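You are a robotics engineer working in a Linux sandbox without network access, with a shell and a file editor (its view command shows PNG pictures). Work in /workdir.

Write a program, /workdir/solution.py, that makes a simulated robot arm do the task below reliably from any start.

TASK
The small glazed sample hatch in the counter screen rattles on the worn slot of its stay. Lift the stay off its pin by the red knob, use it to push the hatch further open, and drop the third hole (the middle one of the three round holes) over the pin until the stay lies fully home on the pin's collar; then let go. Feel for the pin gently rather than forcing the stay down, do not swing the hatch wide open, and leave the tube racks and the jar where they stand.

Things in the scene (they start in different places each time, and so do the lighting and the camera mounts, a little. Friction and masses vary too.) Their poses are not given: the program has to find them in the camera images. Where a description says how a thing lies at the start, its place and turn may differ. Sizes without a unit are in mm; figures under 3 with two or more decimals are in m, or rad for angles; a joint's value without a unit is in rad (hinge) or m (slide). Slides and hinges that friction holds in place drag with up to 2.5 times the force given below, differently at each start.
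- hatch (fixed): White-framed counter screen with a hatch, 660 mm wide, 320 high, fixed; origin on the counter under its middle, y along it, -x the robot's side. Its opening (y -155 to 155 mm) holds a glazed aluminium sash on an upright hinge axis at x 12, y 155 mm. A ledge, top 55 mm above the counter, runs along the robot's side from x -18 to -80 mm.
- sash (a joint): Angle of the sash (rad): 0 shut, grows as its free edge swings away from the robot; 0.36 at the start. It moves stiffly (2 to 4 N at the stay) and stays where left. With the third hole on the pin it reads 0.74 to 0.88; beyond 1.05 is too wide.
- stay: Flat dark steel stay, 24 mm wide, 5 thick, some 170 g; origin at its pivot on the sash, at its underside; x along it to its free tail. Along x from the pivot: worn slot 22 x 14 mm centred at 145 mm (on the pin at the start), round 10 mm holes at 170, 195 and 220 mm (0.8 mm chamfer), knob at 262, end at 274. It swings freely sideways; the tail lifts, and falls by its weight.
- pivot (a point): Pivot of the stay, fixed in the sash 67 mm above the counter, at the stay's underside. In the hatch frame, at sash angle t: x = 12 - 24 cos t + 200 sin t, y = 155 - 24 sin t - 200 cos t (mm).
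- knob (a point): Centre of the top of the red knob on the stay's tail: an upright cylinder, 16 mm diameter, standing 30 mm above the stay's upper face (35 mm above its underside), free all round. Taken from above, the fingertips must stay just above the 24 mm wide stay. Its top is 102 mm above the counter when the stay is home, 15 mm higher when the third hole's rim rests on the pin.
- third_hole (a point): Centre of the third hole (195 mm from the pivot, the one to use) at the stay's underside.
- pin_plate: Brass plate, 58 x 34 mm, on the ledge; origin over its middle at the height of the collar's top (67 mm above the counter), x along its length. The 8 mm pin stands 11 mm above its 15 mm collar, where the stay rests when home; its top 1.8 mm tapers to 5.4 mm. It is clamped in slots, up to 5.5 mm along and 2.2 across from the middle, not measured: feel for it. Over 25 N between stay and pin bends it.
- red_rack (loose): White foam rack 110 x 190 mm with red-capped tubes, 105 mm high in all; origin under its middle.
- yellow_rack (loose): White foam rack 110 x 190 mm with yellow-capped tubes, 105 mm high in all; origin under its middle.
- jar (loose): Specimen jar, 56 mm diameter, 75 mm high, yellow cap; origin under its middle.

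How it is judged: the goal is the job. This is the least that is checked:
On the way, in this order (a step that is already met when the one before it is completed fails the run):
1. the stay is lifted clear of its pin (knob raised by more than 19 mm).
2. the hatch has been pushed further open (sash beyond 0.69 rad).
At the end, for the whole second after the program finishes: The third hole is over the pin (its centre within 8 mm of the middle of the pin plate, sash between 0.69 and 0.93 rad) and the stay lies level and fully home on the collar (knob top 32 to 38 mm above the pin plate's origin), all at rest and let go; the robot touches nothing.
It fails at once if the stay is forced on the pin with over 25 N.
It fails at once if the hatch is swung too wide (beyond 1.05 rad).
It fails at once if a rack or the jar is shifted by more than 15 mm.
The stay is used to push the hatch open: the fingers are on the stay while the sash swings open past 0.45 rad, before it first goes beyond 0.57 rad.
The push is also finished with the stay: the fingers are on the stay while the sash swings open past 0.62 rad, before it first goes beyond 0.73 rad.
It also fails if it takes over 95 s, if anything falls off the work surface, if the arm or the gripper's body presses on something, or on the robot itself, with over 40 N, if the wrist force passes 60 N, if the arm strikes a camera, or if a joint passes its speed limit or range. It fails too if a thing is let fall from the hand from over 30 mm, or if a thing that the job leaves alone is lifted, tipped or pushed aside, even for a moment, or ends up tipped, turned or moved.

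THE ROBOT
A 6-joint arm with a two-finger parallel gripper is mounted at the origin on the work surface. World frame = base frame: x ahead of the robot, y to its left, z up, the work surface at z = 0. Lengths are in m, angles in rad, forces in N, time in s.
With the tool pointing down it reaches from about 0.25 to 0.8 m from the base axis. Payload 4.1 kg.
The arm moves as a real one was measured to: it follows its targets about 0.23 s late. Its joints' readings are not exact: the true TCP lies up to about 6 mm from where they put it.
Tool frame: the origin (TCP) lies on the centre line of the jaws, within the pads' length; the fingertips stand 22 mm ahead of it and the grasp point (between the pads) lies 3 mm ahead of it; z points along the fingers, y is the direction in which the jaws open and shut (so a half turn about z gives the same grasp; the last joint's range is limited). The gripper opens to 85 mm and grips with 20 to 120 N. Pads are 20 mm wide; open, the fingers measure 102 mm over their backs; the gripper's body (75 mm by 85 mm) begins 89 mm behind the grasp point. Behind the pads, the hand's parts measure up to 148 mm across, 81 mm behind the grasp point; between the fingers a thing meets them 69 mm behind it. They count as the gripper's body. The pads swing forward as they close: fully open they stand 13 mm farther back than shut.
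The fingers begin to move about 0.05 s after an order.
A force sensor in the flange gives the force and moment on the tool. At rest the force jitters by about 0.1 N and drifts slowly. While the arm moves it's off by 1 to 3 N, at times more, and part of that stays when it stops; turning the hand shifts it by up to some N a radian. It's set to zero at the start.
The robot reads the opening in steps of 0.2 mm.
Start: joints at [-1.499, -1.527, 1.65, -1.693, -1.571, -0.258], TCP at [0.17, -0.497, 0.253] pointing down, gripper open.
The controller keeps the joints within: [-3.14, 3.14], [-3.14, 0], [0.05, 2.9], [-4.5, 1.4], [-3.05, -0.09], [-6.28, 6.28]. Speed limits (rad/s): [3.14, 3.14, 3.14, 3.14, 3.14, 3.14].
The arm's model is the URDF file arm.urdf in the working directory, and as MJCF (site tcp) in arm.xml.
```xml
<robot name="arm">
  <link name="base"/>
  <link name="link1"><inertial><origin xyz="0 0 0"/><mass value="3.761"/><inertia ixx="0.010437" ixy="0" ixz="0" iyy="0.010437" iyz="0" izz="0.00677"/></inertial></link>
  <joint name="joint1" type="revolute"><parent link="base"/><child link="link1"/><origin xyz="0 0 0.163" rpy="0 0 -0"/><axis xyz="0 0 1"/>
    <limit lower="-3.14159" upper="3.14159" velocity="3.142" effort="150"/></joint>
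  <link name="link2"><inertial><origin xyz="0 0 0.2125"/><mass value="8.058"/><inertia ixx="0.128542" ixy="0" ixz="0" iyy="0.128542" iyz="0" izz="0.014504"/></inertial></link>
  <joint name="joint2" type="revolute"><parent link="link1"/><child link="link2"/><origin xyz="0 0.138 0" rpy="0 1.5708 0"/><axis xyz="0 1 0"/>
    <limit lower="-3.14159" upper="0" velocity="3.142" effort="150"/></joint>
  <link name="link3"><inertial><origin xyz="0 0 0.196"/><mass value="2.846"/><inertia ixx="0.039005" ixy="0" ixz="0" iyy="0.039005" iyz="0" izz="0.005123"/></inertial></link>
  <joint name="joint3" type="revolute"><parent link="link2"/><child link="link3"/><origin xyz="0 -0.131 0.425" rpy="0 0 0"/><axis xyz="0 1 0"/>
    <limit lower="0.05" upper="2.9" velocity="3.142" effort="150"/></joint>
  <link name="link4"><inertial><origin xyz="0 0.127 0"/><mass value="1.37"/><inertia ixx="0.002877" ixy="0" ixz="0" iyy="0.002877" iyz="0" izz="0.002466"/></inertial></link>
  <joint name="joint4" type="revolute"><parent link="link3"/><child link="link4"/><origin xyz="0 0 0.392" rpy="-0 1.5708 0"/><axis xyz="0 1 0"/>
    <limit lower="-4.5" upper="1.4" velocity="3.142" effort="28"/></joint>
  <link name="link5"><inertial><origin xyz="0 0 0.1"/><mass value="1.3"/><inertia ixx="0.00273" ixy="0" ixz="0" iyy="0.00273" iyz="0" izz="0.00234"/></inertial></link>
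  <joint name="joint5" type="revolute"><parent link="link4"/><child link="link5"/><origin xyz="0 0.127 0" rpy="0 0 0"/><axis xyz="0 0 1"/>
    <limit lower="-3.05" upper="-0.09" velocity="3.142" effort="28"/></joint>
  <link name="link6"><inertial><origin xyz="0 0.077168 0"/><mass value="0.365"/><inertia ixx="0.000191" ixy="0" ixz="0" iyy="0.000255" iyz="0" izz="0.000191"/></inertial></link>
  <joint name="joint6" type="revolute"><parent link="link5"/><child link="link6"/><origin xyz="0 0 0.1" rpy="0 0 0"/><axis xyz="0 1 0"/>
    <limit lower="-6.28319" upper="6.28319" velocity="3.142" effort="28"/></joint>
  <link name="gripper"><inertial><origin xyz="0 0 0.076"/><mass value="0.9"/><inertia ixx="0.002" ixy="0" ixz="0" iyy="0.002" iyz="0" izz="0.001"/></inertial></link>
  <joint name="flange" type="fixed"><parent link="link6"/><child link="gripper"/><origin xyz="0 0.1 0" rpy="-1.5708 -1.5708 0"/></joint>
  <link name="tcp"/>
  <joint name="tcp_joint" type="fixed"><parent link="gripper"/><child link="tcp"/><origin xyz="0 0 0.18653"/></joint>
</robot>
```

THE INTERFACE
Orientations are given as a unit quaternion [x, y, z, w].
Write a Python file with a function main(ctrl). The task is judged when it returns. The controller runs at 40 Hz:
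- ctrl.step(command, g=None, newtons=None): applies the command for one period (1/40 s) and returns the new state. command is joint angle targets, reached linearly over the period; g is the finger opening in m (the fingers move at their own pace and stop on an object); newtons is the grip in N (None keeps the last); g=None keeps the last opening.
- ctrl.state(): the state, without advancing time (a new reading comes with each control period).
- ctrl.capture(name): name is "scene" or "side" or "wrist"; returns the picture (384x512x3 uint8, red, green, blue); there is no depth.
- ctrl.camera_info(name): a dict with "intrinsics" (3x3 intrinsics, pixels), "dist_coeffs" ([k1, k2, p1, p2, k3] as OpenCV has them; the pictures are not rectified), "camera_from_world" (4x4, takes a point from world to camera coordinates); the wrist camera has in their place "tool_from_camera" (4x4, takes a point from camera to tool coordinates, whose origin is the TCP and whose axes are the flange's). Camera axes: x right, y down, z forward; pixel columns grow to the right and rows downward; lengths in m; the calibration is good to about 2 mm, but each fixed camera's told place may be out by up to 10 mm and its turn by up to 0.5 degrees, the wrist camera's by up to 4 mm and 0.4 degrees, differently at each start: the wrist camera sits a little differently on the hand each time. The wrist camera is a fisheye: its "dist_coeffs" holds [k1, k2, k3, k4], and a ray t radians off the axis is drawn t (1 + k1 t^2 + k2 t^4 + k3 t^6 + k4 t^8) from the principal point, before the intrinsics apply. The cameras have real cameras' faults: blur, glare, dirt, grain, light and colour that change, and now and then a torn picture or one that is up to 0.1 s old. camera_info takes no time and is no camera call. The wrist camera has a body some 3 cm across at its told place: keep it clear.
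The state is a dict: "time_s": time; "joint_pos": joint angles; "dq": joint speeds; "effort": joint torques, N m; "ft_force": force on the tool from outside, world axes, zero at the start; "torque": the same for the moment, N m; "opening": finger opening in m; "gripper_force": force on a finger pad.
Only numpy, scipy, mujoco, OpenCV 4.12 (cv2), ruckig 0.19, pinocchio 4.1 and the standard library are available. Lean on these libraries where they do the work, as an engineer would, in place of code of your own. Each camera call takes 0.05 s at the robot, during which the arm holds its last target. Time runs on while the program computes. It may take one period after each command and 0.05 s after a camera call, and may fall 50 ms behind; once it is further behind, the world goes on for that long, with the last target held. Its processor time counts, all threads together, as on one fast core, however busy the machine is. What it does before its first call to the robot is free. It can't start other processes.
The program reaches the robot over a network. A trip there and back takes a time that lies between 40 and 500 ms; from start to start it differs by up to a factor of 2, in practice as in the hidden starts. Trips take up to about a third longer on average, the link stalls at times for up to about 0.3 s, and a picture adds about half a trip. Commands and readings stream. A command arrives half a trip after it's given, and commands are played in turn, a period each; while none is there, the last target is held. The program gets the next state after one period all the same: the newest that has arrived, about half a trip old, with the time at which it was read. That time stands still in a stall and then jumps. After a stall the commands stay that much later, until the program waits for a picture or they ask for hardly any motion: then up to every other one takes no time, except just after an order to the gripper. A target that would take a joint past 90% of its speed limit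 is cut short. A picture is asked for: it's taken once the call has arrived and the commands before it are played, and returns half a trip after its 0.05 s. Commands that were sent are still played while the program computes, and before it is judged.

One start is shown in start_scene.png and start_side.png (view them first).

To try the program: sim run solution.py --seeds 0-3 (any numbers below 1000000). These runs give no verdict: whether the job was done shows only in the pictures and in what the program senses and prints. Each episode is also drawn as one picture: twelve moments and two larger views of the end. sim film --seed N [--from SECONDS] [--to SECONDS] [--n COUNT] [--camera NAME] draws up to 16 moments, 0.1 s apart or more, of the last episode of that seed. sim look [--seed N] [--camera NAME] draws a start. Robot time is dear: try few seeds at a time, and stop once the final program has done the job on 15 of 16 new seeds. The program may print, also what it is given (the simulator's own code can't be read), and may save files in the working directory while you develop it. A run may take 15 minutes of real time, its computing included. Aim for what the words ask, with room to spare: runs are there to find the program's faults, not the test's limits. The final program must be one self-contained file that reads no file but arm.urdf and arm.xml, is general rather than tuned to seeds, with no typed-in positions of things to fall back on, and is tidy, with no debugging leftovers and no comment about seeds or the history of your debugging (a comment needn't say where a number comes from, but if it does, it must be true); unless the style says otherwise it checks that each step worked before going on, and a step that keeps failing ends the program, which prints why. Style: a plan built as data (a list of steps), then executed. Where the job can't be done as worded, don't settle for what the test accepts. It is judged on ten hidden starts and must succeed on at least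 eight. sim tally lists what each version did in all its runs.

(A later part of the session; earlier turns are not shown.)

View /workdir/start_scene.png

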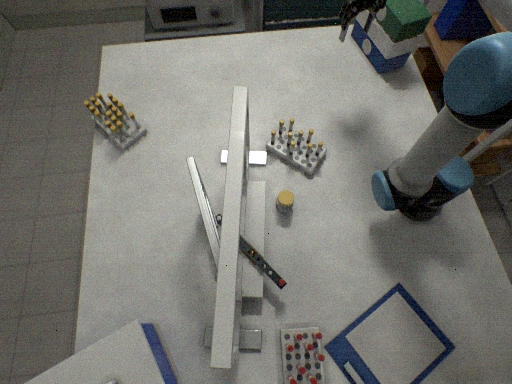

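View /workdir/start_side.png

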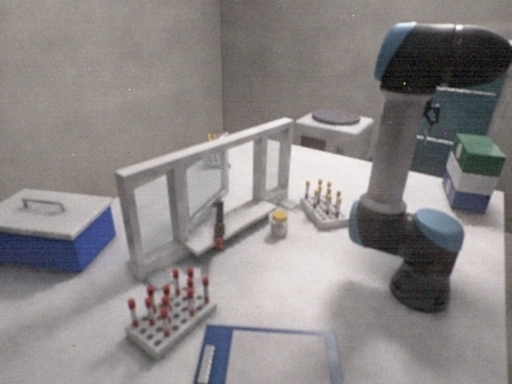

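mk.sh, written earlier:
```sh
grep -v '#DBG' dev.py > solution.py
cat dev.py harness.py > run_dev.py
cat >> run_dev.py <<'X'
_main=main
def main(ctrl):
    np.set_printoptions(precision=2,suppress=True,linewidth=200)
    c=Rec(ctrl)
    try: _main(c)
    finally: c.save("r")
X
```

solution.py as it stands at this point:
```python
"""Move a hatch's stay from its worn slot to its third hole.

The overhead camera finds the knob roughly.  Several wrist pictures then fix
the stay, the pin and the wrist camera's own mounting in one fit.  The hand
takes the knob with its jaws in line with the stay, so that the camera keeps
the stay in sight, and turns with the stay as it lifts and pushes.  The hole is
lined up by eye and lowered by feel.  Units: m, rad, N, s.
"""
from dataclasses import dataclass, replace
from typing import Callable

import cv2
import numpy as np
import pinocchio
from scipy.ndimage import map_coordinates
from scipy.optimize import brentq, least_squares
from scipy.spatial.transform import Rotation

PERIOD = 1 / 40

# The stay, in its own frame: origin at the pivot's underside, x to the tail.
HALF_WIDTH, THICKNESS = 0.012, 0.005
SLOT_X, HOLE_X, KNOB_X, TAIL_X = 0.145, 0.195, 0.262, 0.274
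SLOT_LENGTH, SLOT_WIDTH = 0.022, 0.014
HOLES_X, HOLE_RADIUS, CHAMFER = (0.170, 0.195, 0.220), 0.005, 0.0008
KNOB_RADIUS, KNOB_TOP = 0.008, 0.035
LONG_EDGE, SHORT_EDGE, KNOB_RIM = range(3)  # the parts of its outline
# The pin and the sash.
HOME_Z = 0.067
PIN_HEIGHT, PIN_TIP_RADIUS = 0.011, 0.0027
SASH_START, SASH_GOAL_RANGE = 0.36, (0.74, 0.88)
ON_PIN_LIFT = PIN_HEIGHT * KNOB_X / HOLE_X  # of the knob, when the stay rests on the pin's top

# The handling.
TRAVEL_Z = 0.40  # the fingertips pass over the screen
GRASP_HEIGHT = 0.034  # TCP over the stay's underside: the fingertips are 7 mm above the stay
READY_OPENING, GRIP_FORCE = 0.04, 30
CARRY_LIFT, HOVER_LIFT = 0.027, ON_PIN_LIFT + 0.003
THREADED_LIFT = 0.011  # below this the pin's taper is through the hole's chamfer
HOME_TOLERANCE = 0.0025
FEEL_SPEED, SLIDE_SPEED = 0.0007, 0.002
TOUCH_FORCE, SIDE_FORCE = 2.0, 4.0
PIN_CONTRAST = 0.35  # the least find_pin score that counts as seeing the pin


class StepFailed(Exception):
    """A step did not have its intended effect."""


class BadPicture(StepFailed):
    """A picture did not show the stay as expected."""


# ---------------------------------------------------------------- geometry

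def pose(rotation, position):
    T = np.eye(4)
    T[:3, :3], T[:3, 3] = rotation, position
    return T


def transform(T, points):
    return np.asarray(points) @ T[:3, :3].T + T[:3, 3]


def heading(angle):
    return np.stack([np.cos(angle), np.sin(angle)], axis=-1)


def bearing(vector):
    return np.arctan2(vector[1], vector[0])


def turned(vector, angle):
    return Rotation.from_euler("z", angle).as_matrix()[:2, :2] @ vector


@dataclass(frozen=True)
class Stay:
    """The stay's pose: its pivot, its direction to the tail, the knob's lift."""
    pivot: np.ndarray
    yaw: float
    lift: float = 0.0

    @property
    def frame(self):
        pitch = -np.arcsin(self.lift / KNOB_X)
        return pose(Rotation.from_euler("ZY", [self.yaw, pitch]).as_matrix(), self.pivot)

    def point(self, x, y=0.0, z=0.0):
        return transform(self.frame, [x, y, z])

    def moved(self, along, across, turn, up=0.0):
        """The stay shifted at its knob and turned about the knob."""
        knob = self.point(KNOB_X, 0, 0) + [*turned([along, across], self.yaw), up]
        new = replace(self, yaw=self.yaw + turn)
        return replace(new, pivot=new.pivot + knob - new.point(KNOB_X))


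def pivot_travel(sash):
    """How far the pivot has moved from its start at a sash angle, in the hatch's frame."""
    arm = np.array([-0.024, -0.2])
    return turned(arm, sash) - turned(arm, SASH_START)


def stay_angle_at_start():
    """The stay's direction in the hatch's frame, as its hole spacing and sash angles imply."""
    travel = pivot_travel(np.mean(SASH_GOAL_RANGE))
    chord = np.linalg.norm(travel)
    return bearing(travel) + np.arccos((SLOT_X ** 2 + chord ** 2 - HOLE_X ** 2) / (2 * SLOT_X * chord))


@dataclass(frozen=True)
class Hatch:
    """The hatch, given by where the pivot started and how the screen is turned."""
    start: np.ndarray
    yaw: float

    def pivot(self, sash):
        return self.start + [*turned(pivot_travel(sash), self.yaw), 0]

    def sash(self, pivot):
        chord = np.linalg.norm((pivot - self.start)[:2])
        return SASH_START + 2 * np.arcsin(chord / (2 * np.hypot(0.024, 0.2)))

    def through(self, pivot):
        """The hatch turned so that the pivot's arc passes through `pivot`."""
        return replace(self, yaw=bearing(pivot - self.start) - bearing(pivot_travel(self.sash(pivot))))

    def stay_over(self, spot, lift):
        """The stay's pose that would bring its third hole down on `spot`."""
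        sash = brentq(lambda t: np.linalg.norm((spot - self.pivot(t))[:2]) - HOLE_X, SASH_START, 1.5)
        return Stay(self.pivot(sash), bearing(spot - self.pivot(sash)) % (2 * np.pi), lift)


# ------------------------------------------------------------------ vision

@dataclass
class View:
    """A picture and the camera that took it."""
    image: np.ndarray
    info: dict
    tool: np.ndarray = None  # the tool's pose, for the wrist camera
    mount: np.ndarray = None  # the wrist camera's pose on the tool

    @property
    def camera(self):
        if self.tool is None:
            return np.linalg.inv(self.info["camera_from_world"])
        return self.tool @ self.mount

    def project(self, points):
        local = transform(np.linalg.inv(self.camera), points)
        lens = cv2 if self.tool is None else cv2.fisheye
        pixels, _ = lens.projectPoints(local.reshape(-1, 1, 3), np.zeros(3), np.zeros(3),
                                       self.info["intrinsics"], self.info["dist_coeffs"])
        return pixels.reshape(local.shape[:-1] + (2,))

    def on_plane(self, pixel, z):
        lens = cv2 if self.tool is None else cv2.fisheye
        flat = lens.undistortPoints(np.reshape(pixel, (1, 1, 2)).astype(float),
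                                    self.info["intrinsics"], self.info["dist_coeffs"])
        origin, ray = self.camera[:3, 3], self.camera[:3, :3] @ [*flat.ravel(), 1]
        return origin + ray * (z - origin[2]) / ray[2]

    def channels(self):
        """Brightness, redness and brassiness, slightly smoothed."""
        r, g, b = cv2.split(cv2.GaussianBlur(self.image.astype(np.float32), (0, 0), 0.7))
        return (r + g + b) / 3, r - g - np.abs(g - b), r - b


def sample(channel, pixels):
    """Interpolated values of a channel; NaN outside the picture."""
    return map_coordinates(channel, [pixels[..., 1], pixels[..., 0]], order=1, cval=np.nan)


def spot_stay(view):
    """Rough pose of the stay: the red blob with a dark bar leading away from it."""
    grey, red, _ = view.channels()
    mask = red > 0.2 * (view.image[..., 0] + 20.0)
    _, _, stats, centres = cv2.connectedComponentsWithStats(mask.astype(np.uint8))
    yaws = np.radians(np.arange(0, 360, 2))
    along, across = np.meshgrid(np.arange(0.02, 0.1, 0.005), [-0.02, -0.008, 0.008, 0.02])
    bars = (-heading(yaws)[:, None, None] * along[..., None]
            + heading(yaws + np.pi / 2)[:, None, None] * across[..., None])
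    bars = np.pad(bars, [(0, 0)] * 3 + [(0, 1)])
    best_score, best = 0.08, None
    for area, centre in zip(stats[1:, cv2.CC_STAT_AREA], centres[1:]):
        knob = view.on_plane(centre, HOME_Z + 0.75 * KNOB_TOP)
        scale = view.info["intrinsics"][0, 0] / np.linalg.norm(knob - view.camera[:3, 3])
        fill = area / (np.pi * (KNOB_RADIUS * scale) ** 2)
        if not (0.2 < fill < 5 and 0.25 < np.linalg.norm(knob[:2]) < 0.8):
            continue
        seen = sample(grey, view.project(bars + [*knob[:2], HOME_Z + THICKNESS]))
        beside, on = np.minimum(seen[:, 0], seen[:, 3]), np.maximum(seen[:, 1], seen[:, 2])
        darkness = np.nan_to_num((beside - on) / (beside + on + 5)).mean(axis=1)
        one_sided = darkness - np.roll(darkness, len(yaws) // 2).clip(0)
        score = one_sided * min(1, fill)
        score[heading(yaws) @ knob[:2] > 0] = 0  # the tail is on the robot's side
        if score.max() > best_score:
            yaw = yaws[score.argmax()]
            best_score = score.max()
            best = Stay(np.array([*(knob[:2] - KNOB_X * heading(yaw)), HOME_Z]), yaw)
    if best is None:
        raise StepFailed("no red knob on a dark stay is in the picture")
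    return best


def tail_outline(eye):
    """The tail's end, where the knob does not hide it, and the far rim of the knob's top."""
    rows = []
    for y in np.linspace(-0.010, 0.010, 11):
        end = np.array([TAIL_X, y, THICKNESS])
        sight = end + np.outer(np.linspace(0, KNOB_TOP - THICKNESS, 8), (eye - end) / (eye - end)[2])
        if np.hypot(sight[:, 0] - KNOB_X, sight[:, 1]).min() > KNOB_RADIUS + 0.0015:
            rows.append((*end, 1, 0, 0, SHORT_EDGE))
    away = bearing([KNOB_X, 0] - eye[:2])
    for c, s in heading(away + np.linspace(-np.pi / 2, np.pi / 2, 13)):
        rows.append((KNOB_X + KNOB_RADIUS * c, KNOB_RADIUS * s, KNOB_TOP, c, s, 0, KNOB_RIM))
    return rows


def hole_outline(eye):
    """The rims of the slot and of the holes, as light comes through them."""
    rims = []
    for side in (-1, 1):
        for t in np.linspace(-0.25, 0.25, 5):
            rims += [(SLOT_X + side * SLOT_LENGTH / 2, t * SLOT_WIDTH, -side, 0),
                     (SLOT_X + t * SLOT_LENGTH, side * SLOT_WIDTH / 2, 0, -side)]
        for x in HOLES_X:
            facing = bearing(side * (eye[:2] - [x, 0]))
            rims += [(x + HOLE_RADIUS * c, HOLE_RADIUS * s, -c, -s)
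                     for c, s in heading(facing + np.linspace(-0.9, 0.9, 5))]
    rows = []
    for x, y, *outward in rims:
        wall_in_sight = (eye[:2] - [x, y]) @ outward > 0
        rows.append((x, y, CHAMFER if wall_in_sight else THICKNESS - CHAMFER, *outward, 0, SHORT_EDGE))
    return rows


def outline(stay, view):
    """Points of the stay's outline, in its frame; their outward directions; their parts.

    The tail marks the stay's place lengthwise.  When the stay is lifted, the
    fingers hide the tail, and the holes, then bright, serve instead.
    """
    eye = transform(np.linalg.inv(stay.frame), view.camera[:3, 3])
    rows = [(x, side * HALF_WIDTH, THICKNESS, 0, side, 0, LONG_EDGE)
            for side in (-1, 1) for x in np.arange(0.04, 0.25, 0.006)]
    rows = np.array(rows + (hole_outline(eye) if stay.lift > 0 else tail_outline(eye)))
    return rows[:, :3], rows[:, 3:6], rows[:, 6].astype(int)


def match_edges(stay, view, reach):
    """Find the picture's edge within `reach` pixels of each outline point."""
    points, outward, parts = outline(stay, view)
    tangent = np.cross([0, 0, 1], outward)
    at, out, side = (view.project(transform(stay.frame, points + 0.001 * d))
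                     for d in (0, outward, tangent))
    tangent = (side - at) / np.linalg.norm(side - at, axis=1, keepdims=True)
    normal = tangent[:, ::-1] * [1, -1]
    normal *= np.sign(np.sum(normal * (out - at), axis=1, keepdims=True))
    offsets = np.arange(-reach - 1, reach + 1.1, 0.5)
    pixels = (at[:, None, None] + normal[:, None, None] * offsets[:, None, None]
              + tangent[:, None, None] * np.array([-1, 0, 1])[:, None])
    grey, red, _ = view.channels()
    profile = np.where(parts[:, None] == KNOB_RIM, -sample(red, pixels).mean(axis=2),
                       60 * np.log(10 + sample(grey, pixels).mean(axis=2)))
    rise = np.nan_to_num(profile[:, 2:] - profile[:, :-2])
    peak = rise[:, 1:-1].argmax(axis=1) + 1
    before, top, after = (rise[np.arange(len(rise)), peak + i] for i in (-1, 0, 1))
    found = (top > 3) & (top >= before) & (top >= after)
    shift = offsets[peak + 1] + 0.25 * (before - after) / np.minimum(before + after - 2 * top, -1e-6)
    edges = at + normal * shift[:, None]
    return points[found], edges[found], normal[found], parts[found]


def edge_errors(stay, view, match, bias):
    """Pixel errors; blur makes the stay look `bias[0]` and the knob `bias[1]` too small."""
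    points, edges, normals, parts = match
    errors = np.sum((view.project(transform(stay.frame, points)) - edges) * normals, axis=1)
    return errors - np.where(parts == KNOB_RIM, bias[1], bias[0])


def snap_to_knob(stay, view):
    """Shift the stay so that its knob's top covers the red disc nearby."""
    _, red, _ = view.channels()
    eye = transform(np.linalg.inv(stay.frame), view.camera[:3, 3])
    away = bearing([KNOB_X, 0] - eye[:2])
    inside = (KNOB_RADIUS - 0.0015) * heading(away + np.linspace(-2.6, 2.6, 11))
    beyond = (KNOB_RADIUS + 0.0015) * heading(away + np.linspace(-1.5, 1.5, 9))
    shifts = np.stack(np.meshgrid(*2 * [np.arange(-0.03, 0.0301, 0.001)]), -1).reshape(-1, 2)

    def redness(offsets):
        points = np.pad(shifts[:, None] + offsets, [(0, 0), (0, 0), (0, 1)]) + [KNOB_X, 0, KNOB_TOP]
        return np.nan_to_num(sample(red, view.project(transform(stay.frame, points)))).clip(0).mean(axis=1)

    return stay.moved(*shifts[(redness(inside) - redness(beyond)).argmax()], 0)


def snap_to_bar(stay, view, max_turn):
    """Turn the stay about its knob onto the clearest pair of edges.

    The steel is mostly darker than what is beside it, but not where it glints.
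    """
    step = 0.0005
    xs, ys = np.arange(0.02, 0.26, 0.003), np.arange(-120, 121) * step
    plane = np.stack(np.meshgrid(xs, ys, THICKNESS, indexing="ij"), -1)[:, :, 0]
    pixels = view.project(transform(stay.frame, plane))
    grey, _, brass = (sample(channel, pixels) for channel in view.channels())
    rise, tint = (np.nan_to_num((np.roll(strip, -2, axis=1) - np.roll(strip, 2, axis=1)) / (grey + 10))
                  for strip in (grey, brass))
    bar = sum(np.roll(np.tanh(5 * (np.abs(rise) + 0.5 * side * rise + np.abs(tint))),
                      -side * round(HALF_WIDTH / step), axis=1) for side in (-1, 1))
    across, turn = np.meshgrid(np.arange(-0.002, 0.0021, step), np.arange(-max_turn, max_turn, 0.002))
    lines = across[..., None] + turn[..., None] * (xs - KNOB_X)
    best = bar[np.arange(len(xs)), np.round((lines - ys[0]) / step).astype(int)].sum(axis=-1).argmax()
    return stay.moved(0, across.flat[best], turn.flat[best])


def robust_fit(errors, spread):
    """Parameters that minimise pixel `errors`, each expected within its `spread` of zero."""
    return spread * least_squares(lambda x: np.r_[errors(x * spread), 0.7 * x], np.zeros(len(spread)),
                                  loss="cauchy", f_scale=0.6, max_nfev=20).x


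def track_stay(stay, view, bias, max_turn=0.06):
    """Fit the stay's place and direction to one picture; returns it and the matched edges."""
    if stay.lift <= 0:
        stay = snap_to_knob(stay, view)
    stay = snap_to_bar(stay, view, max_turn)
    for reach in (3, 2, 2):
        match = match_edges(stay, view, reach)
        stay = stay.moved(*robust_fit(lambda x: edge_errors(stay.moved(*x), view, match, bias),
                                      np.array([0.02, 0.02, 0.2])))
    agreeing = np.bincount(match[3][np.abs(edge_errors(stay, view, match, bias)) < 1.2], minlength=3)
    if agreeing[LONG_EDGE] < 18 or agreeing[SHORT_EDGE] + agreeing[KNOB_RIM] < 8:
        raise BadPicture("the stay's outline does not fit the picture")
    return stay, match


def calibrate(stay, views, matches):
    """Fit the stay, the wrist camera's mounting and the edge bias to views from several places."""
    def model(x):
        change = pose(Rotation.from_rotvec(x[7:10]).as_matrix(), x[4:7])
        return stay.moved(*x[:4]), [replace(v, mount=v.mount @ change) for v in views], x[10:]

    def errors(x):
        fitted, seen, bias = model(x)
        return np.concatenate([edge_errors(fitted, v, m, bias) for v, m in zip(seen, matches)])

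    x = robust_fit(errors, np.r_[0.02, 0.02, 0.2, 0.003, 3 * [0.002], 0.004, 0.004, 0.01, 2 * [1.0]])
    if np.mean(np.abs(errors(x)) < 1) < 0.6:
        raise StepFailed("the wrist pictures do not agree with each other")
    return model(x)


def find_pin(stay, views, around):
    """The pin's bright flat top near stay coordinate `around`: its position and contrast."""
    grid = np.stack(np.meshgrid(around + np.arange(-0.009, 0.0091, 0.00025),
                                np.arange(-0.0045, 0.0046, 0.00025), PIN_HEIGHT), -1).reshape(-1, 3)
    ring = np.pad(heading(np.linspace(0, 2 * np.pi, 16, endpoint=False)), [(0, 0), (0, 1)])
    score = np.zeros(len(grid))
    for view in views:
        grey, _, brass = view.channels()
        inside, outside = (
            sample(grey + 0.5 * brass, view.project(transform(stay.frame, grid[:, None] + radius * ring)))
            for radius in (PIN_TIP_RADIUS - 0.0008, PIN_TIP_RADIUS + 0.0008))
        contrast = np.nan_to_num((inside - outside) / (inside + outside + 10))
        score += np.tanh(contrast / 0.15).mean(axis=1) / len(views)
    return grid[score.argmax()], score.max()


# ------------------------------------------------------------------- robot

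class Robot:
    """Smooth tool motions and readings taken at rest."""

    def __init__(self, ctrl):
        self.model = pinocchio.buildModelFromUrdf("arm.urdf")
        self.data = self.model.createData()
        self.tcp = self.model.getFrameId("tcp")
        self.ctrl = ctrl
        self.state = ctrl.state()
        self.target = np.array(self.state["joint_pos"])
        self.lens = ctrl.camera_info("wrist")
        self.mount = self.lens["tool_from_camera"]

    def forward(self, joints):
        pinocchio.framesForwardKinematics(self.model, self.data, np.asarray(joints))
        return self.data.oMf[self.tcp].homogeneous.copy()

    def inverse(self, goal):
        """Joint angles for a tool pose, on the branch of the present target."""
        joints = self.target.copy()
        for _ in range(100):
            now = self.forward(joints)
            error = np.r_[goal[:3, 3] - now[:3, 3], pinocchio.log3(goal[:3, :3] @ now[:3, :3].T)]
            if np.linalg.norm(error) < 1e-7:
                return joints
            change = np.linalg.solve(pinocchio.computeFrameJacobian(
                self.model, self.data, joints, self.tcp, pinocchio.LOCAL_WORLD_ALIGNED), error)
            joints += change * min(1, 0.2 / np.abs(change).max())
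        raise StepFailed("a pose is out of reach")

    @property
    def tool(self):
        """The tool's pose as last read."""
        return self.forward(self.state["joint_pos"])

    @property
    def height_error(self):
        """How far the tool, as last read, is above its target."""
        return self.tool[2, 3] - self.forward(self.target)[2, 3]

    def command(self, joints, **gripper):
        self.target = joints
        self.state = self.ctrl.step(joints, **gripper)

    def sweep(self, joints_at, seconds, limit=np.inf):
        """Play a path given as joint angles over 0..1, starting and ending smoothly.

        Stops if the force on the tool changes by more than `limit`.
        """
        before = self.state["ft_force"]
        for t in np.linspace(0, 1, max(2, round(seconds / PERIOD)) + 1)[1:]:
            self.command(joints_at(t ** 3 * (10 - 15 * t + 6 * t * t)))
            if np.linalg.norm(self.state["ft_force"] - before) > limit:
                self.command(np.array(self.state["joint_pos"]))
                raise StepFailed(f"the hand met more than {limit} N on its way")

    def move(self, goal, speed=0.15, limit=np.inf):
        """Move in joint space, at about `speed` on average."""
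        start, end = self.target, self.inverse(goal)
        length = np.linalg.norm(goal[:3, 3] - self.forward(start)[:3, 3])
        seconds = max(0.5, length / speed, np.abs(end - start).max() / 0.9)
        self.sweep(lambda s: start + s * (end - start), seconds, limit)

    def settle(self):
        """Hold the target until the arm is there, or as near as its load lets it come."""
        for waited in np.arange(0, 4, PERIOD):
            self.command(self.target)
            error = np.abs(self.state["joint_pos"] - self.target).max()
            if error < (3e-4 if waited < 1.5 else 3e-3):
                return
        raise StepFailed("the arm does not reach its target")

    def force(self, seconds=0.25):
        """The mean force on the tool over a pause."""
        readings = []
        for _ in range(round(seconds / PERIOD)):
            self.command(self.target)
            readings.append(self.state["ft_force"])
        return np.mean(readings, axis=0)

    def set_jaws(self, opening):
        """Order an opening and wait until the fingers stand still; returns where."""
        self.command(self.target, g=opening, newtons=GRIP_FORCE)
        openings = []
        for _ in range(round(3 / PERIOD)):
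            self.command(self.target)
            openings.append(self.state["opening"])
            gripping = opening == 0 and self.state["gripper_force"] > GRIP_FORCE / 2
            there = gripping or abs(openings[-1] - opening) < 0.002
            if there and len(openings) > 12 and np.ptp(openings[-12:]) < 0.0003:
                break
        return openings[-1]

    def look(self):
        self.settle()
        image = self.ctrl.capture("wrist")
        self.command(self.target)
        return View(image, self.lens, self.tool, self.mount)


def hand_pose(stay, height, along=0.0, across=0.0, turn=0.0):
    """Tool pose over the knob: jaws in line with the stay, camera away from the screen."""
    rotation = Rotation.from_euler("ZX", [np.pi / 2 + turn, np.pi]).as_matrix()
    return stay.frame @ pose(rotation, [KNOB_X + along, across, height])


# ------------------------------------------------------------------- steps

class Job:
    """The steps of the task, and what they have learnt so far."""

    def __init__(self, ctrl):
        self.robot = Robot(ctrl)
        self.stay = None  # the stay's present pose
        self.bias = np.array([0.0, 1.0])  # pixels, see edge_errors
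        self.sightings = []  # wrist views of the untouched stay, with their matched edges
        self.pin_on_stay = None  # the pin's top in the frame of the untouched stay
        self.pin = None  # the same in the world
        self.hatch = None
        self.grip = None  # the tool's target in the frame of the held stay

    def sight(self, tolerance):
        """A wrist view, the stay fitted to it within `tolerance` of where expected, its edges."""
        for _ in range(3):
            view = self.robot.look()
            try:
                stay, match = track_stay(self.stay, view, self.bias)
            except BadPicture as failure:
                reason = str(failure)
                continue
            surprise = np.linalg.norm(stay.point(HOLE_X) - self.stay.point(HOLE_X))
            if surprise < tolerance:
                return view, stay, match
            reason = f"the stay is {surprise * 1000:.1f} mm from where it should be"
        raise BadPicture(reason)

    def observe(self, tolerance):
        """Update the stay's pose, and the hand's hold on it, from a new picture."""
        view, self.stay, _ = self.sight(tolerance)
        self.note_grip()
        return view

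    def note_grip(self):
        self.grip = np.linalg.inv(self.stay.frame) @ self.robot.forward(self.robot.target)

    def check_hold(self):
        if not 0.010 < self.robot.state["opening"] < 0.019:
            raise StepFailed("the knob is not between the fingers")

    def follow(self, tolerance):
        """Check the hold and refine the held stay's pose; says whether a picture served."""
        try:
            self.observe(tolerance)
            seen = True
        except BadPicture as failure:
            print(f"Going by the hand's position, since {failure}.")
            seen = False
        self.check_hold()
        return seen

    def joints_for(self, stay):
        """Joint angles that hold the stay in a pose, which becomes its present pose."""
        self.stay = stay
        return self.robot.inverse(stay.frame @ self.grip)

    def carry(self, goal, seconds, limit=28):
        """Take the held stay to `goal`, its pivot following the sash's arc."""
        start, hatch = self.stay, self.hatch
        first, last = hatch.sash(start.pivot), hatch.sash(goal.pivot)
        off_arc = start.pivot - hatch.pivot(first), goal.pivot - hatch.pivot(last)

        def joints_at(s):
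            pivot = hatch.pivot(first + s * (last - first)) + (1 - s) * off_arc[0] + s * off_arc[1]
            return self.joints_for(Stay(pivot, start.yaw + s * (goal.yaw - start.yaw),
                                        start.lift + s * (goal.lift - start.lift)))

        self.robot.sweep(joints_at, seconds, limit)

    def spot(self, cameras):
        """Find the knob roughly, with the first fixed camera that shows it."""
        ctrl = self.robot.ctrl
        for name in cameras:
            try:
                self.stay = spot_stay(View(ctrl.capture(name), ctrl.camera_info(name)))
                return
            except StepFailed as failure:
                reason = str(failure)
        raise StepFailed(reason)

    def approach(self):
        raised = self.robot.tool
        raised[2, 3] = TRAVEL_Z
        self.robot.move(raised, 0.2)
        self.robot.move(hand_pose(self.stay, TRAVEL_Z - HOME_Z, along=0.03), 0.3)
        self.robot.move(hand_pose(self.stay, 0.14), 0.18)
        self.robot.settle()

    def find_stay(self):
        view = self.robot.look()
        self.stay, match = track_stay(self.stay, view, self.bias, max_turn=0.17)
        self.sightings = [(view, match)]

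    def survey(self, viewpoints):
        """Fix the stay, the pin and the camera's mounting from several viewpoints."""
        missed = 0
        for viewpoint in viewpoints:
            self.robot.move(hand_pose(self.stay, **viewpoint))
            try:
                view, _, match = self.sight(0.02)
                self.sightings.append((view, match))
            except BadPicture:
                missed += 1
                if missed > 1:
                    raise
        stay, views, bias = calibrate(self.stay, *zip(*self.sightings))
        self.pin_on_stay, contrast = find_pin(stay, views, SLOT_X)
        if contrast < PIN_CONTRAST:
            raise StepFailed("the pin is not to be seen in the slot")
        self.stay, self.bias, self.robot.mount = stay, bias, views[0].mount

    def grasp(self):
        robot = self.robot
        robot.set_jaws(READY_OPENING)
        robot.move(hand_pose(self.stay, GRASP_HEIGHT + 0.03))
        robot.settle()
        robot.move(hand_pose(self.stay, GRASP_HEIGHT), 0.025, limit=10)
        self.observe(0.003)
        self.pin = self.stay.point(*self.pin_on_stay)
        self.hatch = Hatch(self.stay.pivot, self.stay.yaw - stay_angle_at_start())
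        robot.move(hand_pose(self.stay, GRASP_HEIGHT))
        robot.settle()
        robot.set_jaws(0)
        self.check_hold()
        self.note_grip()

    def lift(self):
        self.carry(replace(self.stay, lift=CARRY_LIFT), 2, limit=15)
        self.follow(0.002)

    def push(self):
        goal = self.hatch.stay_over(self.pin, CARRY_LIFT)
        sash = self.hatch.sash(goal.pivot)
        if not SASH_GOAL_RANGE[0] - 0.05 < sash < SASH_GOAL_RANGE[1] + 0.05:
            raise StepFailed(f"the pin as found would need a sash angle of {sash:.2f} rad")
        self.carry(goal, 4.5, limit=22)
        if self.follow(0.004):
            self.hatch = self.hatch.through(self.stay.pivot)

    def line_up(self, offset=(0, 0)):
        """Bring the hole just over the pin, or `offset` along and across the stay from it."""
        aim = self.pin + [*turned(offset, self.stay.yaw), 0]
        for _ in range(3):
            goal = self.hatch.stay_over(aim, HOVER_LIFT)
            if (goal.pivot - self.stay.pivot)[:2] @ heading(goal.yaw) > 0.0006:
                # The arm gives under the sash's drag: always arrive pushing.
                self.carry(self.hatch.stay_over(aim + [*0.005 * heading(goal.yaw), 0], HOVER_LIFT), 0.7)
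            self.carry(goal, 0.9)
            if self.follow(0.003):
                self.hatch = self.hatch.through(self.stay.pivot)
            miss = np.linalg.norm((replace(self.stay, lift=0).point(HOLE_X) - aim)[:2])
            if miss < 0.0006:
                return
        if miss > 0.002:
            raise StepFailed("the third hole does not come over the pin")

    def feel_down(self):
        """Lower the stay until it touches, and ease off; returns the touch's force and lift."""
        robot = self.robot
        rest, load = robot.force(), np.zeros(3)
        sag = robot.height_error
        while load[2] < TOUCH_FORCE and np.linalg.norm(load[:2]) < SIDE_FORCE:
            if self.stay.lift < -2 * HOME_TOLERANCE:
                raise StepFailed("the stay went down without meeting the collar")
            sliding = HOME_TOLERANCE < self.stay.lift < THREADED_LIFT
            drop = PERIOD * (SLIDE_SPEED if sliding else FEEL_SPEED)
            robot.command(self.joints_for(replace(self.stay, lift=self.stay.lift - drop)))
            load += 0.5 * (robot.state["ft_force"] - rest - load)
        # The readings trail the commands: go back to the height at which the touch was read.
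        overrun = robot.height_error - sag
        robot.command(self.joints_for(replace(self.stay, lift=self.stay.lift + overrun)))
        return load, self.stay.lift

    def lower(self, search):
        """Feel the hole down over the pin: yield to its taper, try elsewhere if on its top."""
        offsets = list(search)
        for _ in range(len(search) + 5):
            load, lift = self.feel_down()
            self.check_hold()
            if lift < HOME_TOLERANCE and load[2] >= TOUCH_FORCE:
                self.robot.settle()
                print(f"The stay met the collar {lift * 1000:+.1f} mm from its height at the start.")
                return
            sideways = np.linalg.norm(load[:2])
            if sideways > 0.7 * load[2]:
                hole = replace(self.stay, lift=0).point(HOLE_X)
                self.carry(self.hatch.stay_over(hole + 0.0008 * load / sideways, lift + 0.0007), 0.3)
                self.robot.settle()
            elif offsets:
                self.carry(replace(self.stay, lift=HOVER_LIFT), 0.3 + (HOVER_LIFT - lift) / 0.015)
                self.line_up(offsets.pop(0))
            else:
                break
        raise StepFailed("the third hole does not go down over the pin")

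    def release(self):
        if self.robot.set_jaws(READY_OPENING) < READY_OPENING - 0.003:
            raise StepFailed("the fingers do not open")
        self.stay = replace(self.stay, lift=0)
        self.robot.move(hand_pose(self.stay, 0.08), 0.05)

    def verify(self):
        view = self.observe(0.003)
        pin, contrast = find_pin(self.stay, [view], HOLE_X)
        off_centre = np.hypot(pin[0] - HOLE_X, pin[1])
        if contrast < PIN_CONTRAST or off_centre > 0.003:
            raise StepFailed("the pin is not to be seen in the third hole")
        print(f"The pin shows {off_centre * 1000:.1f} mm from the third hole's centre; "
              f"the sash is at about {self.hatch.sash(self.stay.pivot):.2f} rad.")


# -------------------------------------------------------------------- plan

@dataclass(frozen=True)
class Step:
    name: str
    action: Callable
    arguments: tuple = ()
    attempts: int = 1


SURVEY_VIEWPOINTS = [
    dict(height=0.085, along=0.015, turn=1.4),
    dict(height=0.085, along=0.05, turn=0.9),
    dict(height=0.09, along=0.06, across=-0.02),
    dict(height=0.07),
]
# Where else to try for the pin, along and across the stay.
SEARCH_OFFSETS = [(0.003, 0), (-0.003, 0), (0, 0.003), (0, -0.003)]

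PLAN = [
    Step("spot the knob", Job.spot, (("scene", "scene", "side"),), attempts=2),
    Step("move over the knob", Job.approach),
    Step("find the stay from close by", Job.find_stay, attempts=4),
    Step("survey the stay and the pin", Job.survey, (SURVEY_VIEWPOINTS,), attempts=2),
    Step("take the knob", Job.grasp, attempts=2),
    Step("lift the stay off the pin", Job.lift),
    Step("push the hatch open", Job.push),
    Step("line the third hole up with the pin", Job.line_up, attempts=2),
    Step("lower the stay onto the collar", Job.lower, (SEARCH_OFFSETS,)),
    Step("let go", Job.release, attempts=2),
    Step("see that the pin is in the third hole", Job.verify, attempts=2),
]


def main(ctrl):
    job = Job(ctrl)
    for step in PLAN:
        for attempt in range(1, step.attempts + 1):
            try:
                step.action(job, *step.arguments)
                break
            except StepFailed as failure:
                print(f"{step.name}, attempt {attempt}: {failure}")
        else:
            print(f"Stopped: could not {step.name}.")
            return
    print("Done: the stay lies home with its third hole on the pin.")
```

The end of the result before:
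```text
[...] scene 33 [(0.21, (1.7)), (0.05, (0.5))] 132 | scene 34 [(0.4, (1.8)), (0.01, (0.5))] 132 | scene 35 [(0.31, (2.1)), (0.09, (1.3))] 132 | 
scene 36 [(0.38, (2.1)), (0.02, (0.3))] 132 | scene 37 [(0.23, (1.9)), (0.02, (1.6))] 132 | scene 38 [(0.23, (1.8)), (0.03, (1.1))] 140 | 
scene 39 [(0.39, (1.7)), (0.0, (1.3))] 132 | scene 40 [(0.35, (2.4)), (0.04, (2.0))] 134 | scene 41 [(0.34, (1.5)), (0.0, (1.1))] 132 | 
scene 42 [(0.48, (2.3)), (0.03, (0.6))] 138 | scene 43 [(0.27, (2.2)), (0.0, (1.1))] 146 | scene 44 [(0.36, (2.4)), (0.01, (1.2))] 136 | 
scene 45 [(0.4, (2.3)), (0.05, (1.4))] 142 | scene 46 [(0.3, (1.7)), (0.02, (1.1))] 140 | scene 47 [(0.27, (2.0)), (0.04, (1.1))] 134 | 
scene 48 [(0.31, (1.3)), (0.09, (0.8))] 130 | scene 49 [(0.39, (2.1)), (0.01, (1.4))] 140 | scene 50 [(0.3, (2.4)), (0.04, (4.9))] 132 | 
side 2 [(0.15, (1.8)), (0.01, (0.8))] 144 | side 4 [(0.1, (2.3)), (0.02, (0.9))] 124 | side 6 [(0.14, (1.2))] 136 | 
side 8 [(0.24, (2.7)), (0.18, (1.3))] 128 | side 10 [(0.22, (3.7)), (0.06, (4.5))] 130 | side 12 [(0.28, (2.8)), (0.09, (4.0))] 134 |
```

```bash
cd /workdir; python3 - <<'E'
s=open('dev.py').read()
a='''    def on_plane(self, pixel, z):
        lens = cv2 if self.tool is None else cv2.fisheye
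        flat = lens.undistortPoints(np.reshape(pixel, (1, 1, 2)).astype(float),
                                    self.info["intrinsics"], self.info["dist_coeffs"])
'''
assert a in s
s=s.replace(a,'''    def on_plane(self, pixel, z):
        """Where a fixed camera's pixel lies at height `z`."""
        flat = cv2.undistortPoints(np.reshape(pixel, (1, 1, 2)).astype(float),
                                   self.info["intrinsics"], self.info["dist_coeffs"])
''')
s=s.replace("\n\n        self.robot.settle()\n\n","\n")
open('dev.py','w').write(s)
E
sh mk.sh; grep -c DBG solution.py; sim run solution.py --seeds 105,108 | grep -v -E "drawn|printed"; sim run solution.py --seeds 201-208 | grep -v -E "drawn|printed"
```

```text
0
seed 105: ran (56.32 s, 0.18 s of it while the program computed)
  peaks (forces smoothed over 0.04 s; joint_speed as a share of its limit): {'wrist_N': 10.07, 'joint_speed': 0.52}
    The stay met the collar +0.6 mm from its height at the start.
    The pin shows 0.6 mm from the third hole's centre; the sash is at about 0.78 rad.
    Done: the stay lies home with its third hole on the pin.
seed 108: ran (60.3 s, 0.14 s of it while the program computed)
  peaks (forces smoothed over 0.04 s; joint_speed as a share of its limit): {'wrist_N': 5.96, 'joint_speed': 0.52}
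    The stay met the collar +0.5 mm from its height at the start.
    The pin shows 0.3 mm from the third hole's centre; the sash is at about 0.81 rad.
    Done: the stay lies home with its third hole on the pin.
2 run
seed 201: ran (57.18 s, 0.23 s of it while the program computed)
  peaks (forces smoothed over 0.04 s; joint_speed as a share of its limit): {'wrist_N': 8.85, 'joint_speed': 0.52}
    The stay met the collar +0.5 mm from its height at the start.
    The pin shows 1.0 mm from the third hole's centre; the sash is at about 0.85 rad.
    Done: the stay lies home with its third hole on the pin.
seed 202: ran (56.67 s, 0.2 s of it while the program computed)
  peaks (forces smoothed over 0.04 s; joint_speed as a share of its limit): {'wrist_N': 8.63, 'joint_speed': 0.52}
    The stay met the collar +0.5 mm from its height at the start.
    The pin shows 0.5 mm from the third hole's centre; the sash is at about 0.80 rad.
    Done: the stay lies home with its third hole on the pin.
seed 203: ran (57.28 s, 0.17 s of it while the program computed)
  peaks (forces smoothed over 0.04 s; joint_speed as a share of its limit): {'wrist_N': 8.81, 'joint_speed': 0.53}
    The stay met the collar +0.6 mm from its height at the start.
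    The pin shows 1.1 mm from the third hole's centre; the sash is at about 0.80 rad.
    Done: the stay lies home with its third hole on the pin.
seed 204: ran (57.32 s, 0.23 s of it while the program computed)
  peaks (forces smoothed over 0.04 s; joint_speed as a share of its limit): {'wrist_N': 9.93, 'joint_speed': 0.52}
    The stay met the collar +0.6 mm from its height at the start.
    The pin shows 0.3 mm from the third hole's centre; the sash is at about 0.86 rad.
    Done: the stay lies home with its third hole on the pin.
seed 205: ran (60.03 s, 0.16 s of it while the program computed)
  peaks (forces smoothed over 0.04 s; joint_speed as a share of its limit): {'wrist_N': 8.51, 'joint_speed': 0.52}
    The stay met the collar +0.5 mm from its height at the start.
    The pin shows 0.5 mm from the third hole's centre; the sash is at about 0.82 rad.
    Done: the stay lies home with its third hole on the pin.
seed 206: ran (56.13 s, 0.24 s of it while the program computed)
  peaks (forces smoothed over 0.04 s; joint_speed as a share of its limit): {'wrist_N': 8.6, 'joint_speed': 0.52}
    The stay met the collar +0.5 mm from its height at the start.
    The pin shows 0.5 mm from the third hole's centre; the sash is at about 0.79 rad.
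    Done: the stay lies home with its third hole on the pin.
seed 207: ran (59.24 s, 0.17 s of it while the program computed)
  peaks (forces smoothed over 0.04 s; joint_speed as a share of its limit): {'wrist_N': 8.24, 'joint_speed': 0.52}
    The stay met the collar +0.5 mm from its height at the start.
    The pin shows 0.8 mm from the third hole's centre; the sash is at about 0.81 rad.
    Done: the stay lies home with its third hole on the pin.
seed 208: ran (58.8 s, 0.16 s of it while the program computed)
  peaks (forces smoothed over 0.04 s; joint_speed as a share of its limit): {'wrist_N': 8.47, 'joint_speed': 0.52}
    The stay met the collar +0.6 mm from its height at the start.
    The pin shows 1.3 mm from the third hole's centre; the sash is at about 0.78 rad.
    Done: the stay lies home with its third hole on the pin.
8 run
```

```bash
cd /workdir; sim run solution.py --seeds 209-216 | grep -v -E "printed"; sim tally | tail -8; python3 - <<'E'
import glob,cv2,numpy as np
L=[]
for s in range(201,217):
    im=cv2.imread(glob.glob(f'pics/film_*_{s}.png')[0])[675:]
    L.append(np.hstack([im[190:290,100:340],cv2.resize(im[100:350,680:1080],(160,100),interpolation=cv2.INTER_AREA)]))
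cv2.imwrite('m1.png',cv2.resize(np.vstack([np.hstack(L[i:i+2]) for i in range(0,16,2)]),None,fx=2,fy=2,interpolation=cv2.INTER_CUBIC))
E
```

View /workdir/m1.png

```text
seed 209: ran (57.96 s, 0.18 s of it while the program computed)
  peaks (forces smoothed over 0.04 s; joint_speed as a share of its limit): {'wrist_N': 7.6, 'joint_speed': 0.52}
    The stay met the collar +0.5 mm from its height at the start.
    The pin shows 0.5 mm from the third hole's centre; the sash is at about 0.79 rad.
    Done: the stay lies home with its third hole on the pin.
seed 210: ran (55.85 s, 0.23 s of it while the program computed)
  peaks (forces smoothed over 0.04 s; joint_speed as a share of its limit): {'wrist_N': 7.04, 'joint_speed': 0.52}
    The stay met the collar +0.5 mm from its height at the start.
    The pin shows 0.8 mm from the third hole's centre; the sash is at about 0.83 rad.
    Done: the stay lies home with its third hole on the pin.
seed 211: ran (55.87 s, 0.18 s of it while the program computed)
  peaks (forces smoothed over 0.04 s; joint_speed as a share of its limit): {'wrist_N': 9.76, 'joint_speed': 0.52}
    The stay met the collar +0.5 mm from its height at the start.
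    The pin shows 0.4 mm from the third hole's centre; the sash is at about 0.77 rad.
    Done: the stay lies home with its third hole on the pin.
seed 212: ran (59.01 s, 0.21 s of it while the program computed)
  peaks (forces smoothed over 0.04 s; joint_speed as a share of its limit): {'wrist_N': 6.37, 'joint_speed': 0.52}
    The stay met the collar +0.4 mm from its height at the start.
    The pin shows 0.3 mm from the third hole's centre; the sash is at about 0.76 rad.
    Done: the stay lies home with its third hole on the pin.
seed 213: ran (60.35 s, 0.1 s of it while the program computed)
  peaks (forces smoothed over 0.04 s; joint_speed as a share of its limit): {'wrist_N': 10.64, 'joint_speed': 0.53}
    The stay met the collar +0.5 mm from its height at the start.
    The pin shows 1.2 mm from the third hole's centre; the sash is at about 0.80 rad.
    Done: the stay lies home with its third hole on the pin.
seed 214: ran (58.78 s, 0.12 s of it while the program computed)
  peaks (forces smoothed over 0.04 s; joint_speed as a share of its limit): {'wrist_N': 10.51, 'joint_speed': 0.5}
    The stay met the collar +0.6 mm from its height at the start.
    The pin shows 0.8 mm from the third hole's centre; the sash is at about 0.78 rad.
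    Done: the stay lies home with its third hole on the pin.
seed 215: ran (55.8 s, 0.13 s of it while the program computed)
  peaks (forces smoothed over 0.04 s; joint_speed as a share of its limit): {'wrist_N': 6.7, 'joint_speed': 0.52}
    The stay met the collar +0.4 mm from its height at the start.
    The pin shows 0.0 mm from the third hole's centre; the sash is at about 0.78 rad.
    Done: the stay lies home with its third hole on the pin.
seed 216: ran (56.72 s, 0.18 s of it while the program computed)
  peaks (forces smoothed over 0.04 s; joint_speed as a share of its limit): {'wrist_N': 9.09, 'joint_speed': 0.52}
    The stay met the collar +0.6 mm from its height at the start.
    The pin shows 0.3 mm from the third hole's centre; the sash is at about 0.81 rad.
    Done: the stay lies home with its third hole on the pin.
seed 209 drawn, picture: /workdir/pics/film_51_209.png
seed 210 drawn, picture: /workdir/pics/film_51_210.png
seed 211 drawn, picture: /workdir/pics/film_51_211.png
seed 212 drawn, picture: /workdir/pics/film_51_212.png
seed 213 drawn, picture: /workdir/pics/film_51_213.png
seed 214 drawn, picture: /workdir/pics/film_51_214.png
seed 215 drawn, picture: /workdir/pics/film_51_215.png
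seed 216 drawn, picture: /workdir/pics/film_51_216.png
8 run
version 8, inj1.py: 1 runs, on seeds 15; peak wrist force 8 N, highest fall 0 mm, largest shift of a thing to be left alone 0 mm
version 9, inj2.py: 1 runs, on seeds 16; peak wrist force 9 N, highest fall 0 mm, largest shift of a thing to be left alone 0 mm
version 10, inj3.py: 1 runs, on seeds 17; peak wrist force 7 N, highest fall 0 mm, largest shift of a thing to be left alone 0 mm
version 11, inj4.py: 1 runs, on seeds 18; peak wrist force 11 N, highest fall 0 mm, largest shift of a thing to be left alone 0 mm
version 12, inj.py: 1 runs, on seeds 16; peak wrist force 9 N, highest fall 0 mm, largest shift of a thing to be left alone 0 mm
version 13, solution.py: 8 runs, on seeds 101-108; peak wrist force 9 N, highest fall 0 mm, largest shift of a thing to be left alone 0 mm
version 14, run_dev.py: 2 runs, on seeds 105,108; peak wrist force 8 N, highest fall 0 mm, largest shift of a thing to be left alone 0 mm
version 15, solution.py as it stands: 18 runs, on seeds 105,108,201-216; peak wrist force 11 N, highest fall 0 mm, largest shift of a thing to be left alone 0 mm
```

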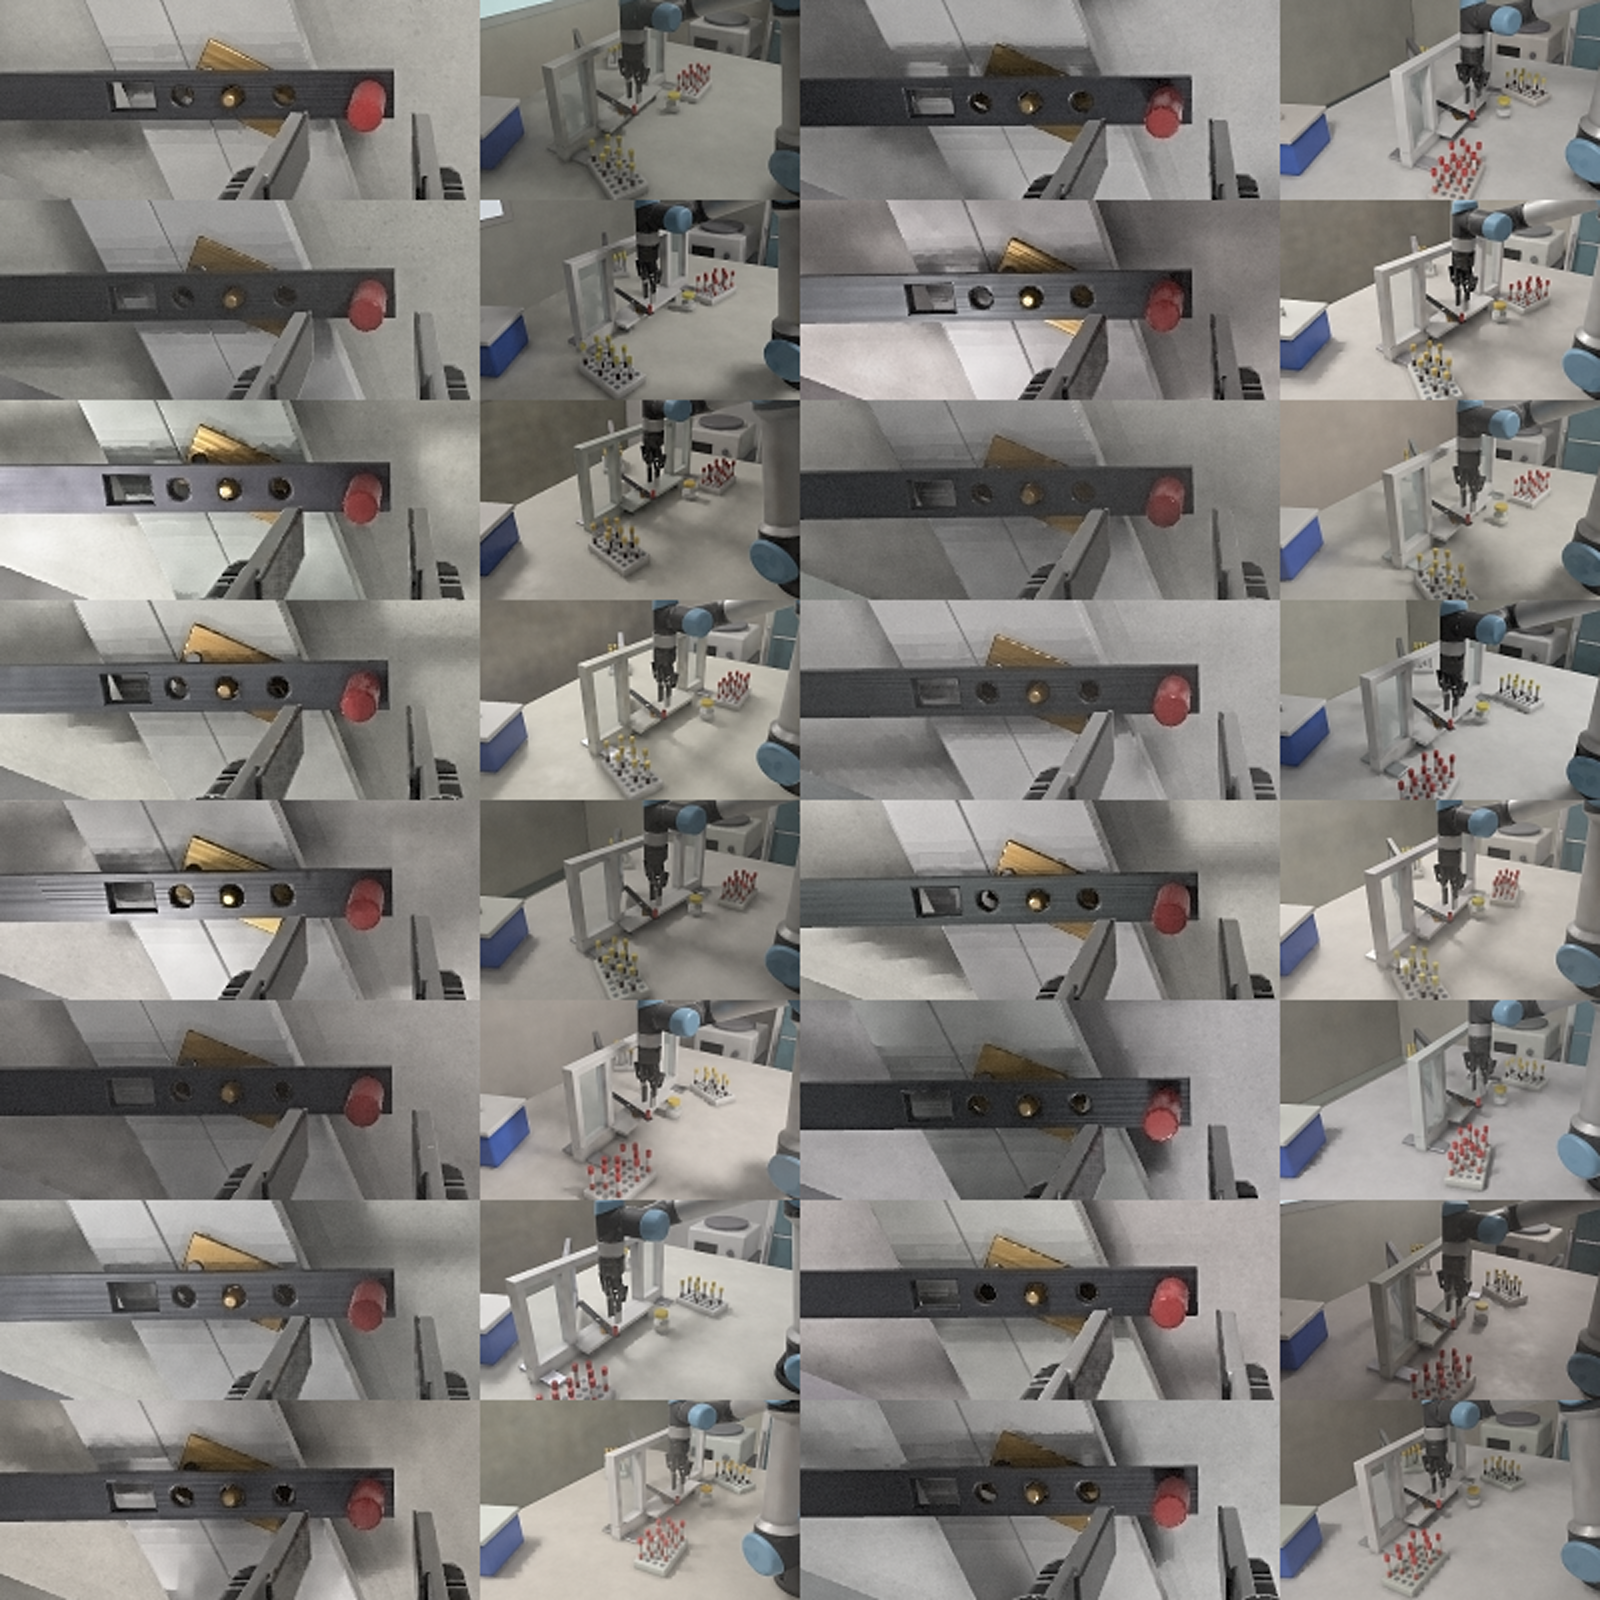

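```bash
cd /workdir; sim tally | head -9; mkdir -p /tmp/scratch; mv d base.py dev.py e1.py harness.py inj*.py m?.png mk.sh p[0-9].py part?.py plot.py run_dev.py sol.py t.py t[0-9].py /tmp/scratch; rm -rf __pycache__; ls; grep -n -i -E "seed|debug|dbg|pickle|open\(" solution.py
```

```text
versions 1-3: 8 runs
version 4, p3.py: 1 runs, on seeds 8; peak wrist force 2 N, highest fall 0 mm, largest shift of a thing to be left alone 0 mm
version 5, p3.py: 1 runs, on seeds 8; peak wrist force 11 N, highest fall 0 mm, largest shift of a thing to be left alone 0 mm
version 6, run_dev.py: 4 runs, on seeds 9-12; peak wrist force 12 N, highest fall 0 mm, largest shift of a thing to be left alone 0 mm
version 7, run_dev.py: 4 runs, on seeds 10-11,13-14; peak wrist force 12 N, highest fall 0 mm, largest shift of a thing to be left alone 0 mm
version 8, inj1.py: 1 runs, on seeds 15; peak wrist force 8 N, highest fall 0 mm, largest shift of a thing to be left alone 0 mm
version 9, inj2.py: 1 runs, on seeds 16; peak wrist force 9 N, highest fall 0 mm, largest shift of a thing to be left alone 0 mm
version 10, inj3.py: 1 runs, on seeds 17; peak wrist force 7 N, highest fall 0 mm, largest shift of a thing to be left alone 0 mm
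version 11, inj4.py: 1 runs, on seeds 18; peak wrist force 11 N, highest fall 0 mm, largest shift of a thing to be left alone 0 mm
arm.urdf
arm.xml
pics
solution.py
start_scene.png
start_side.png
```

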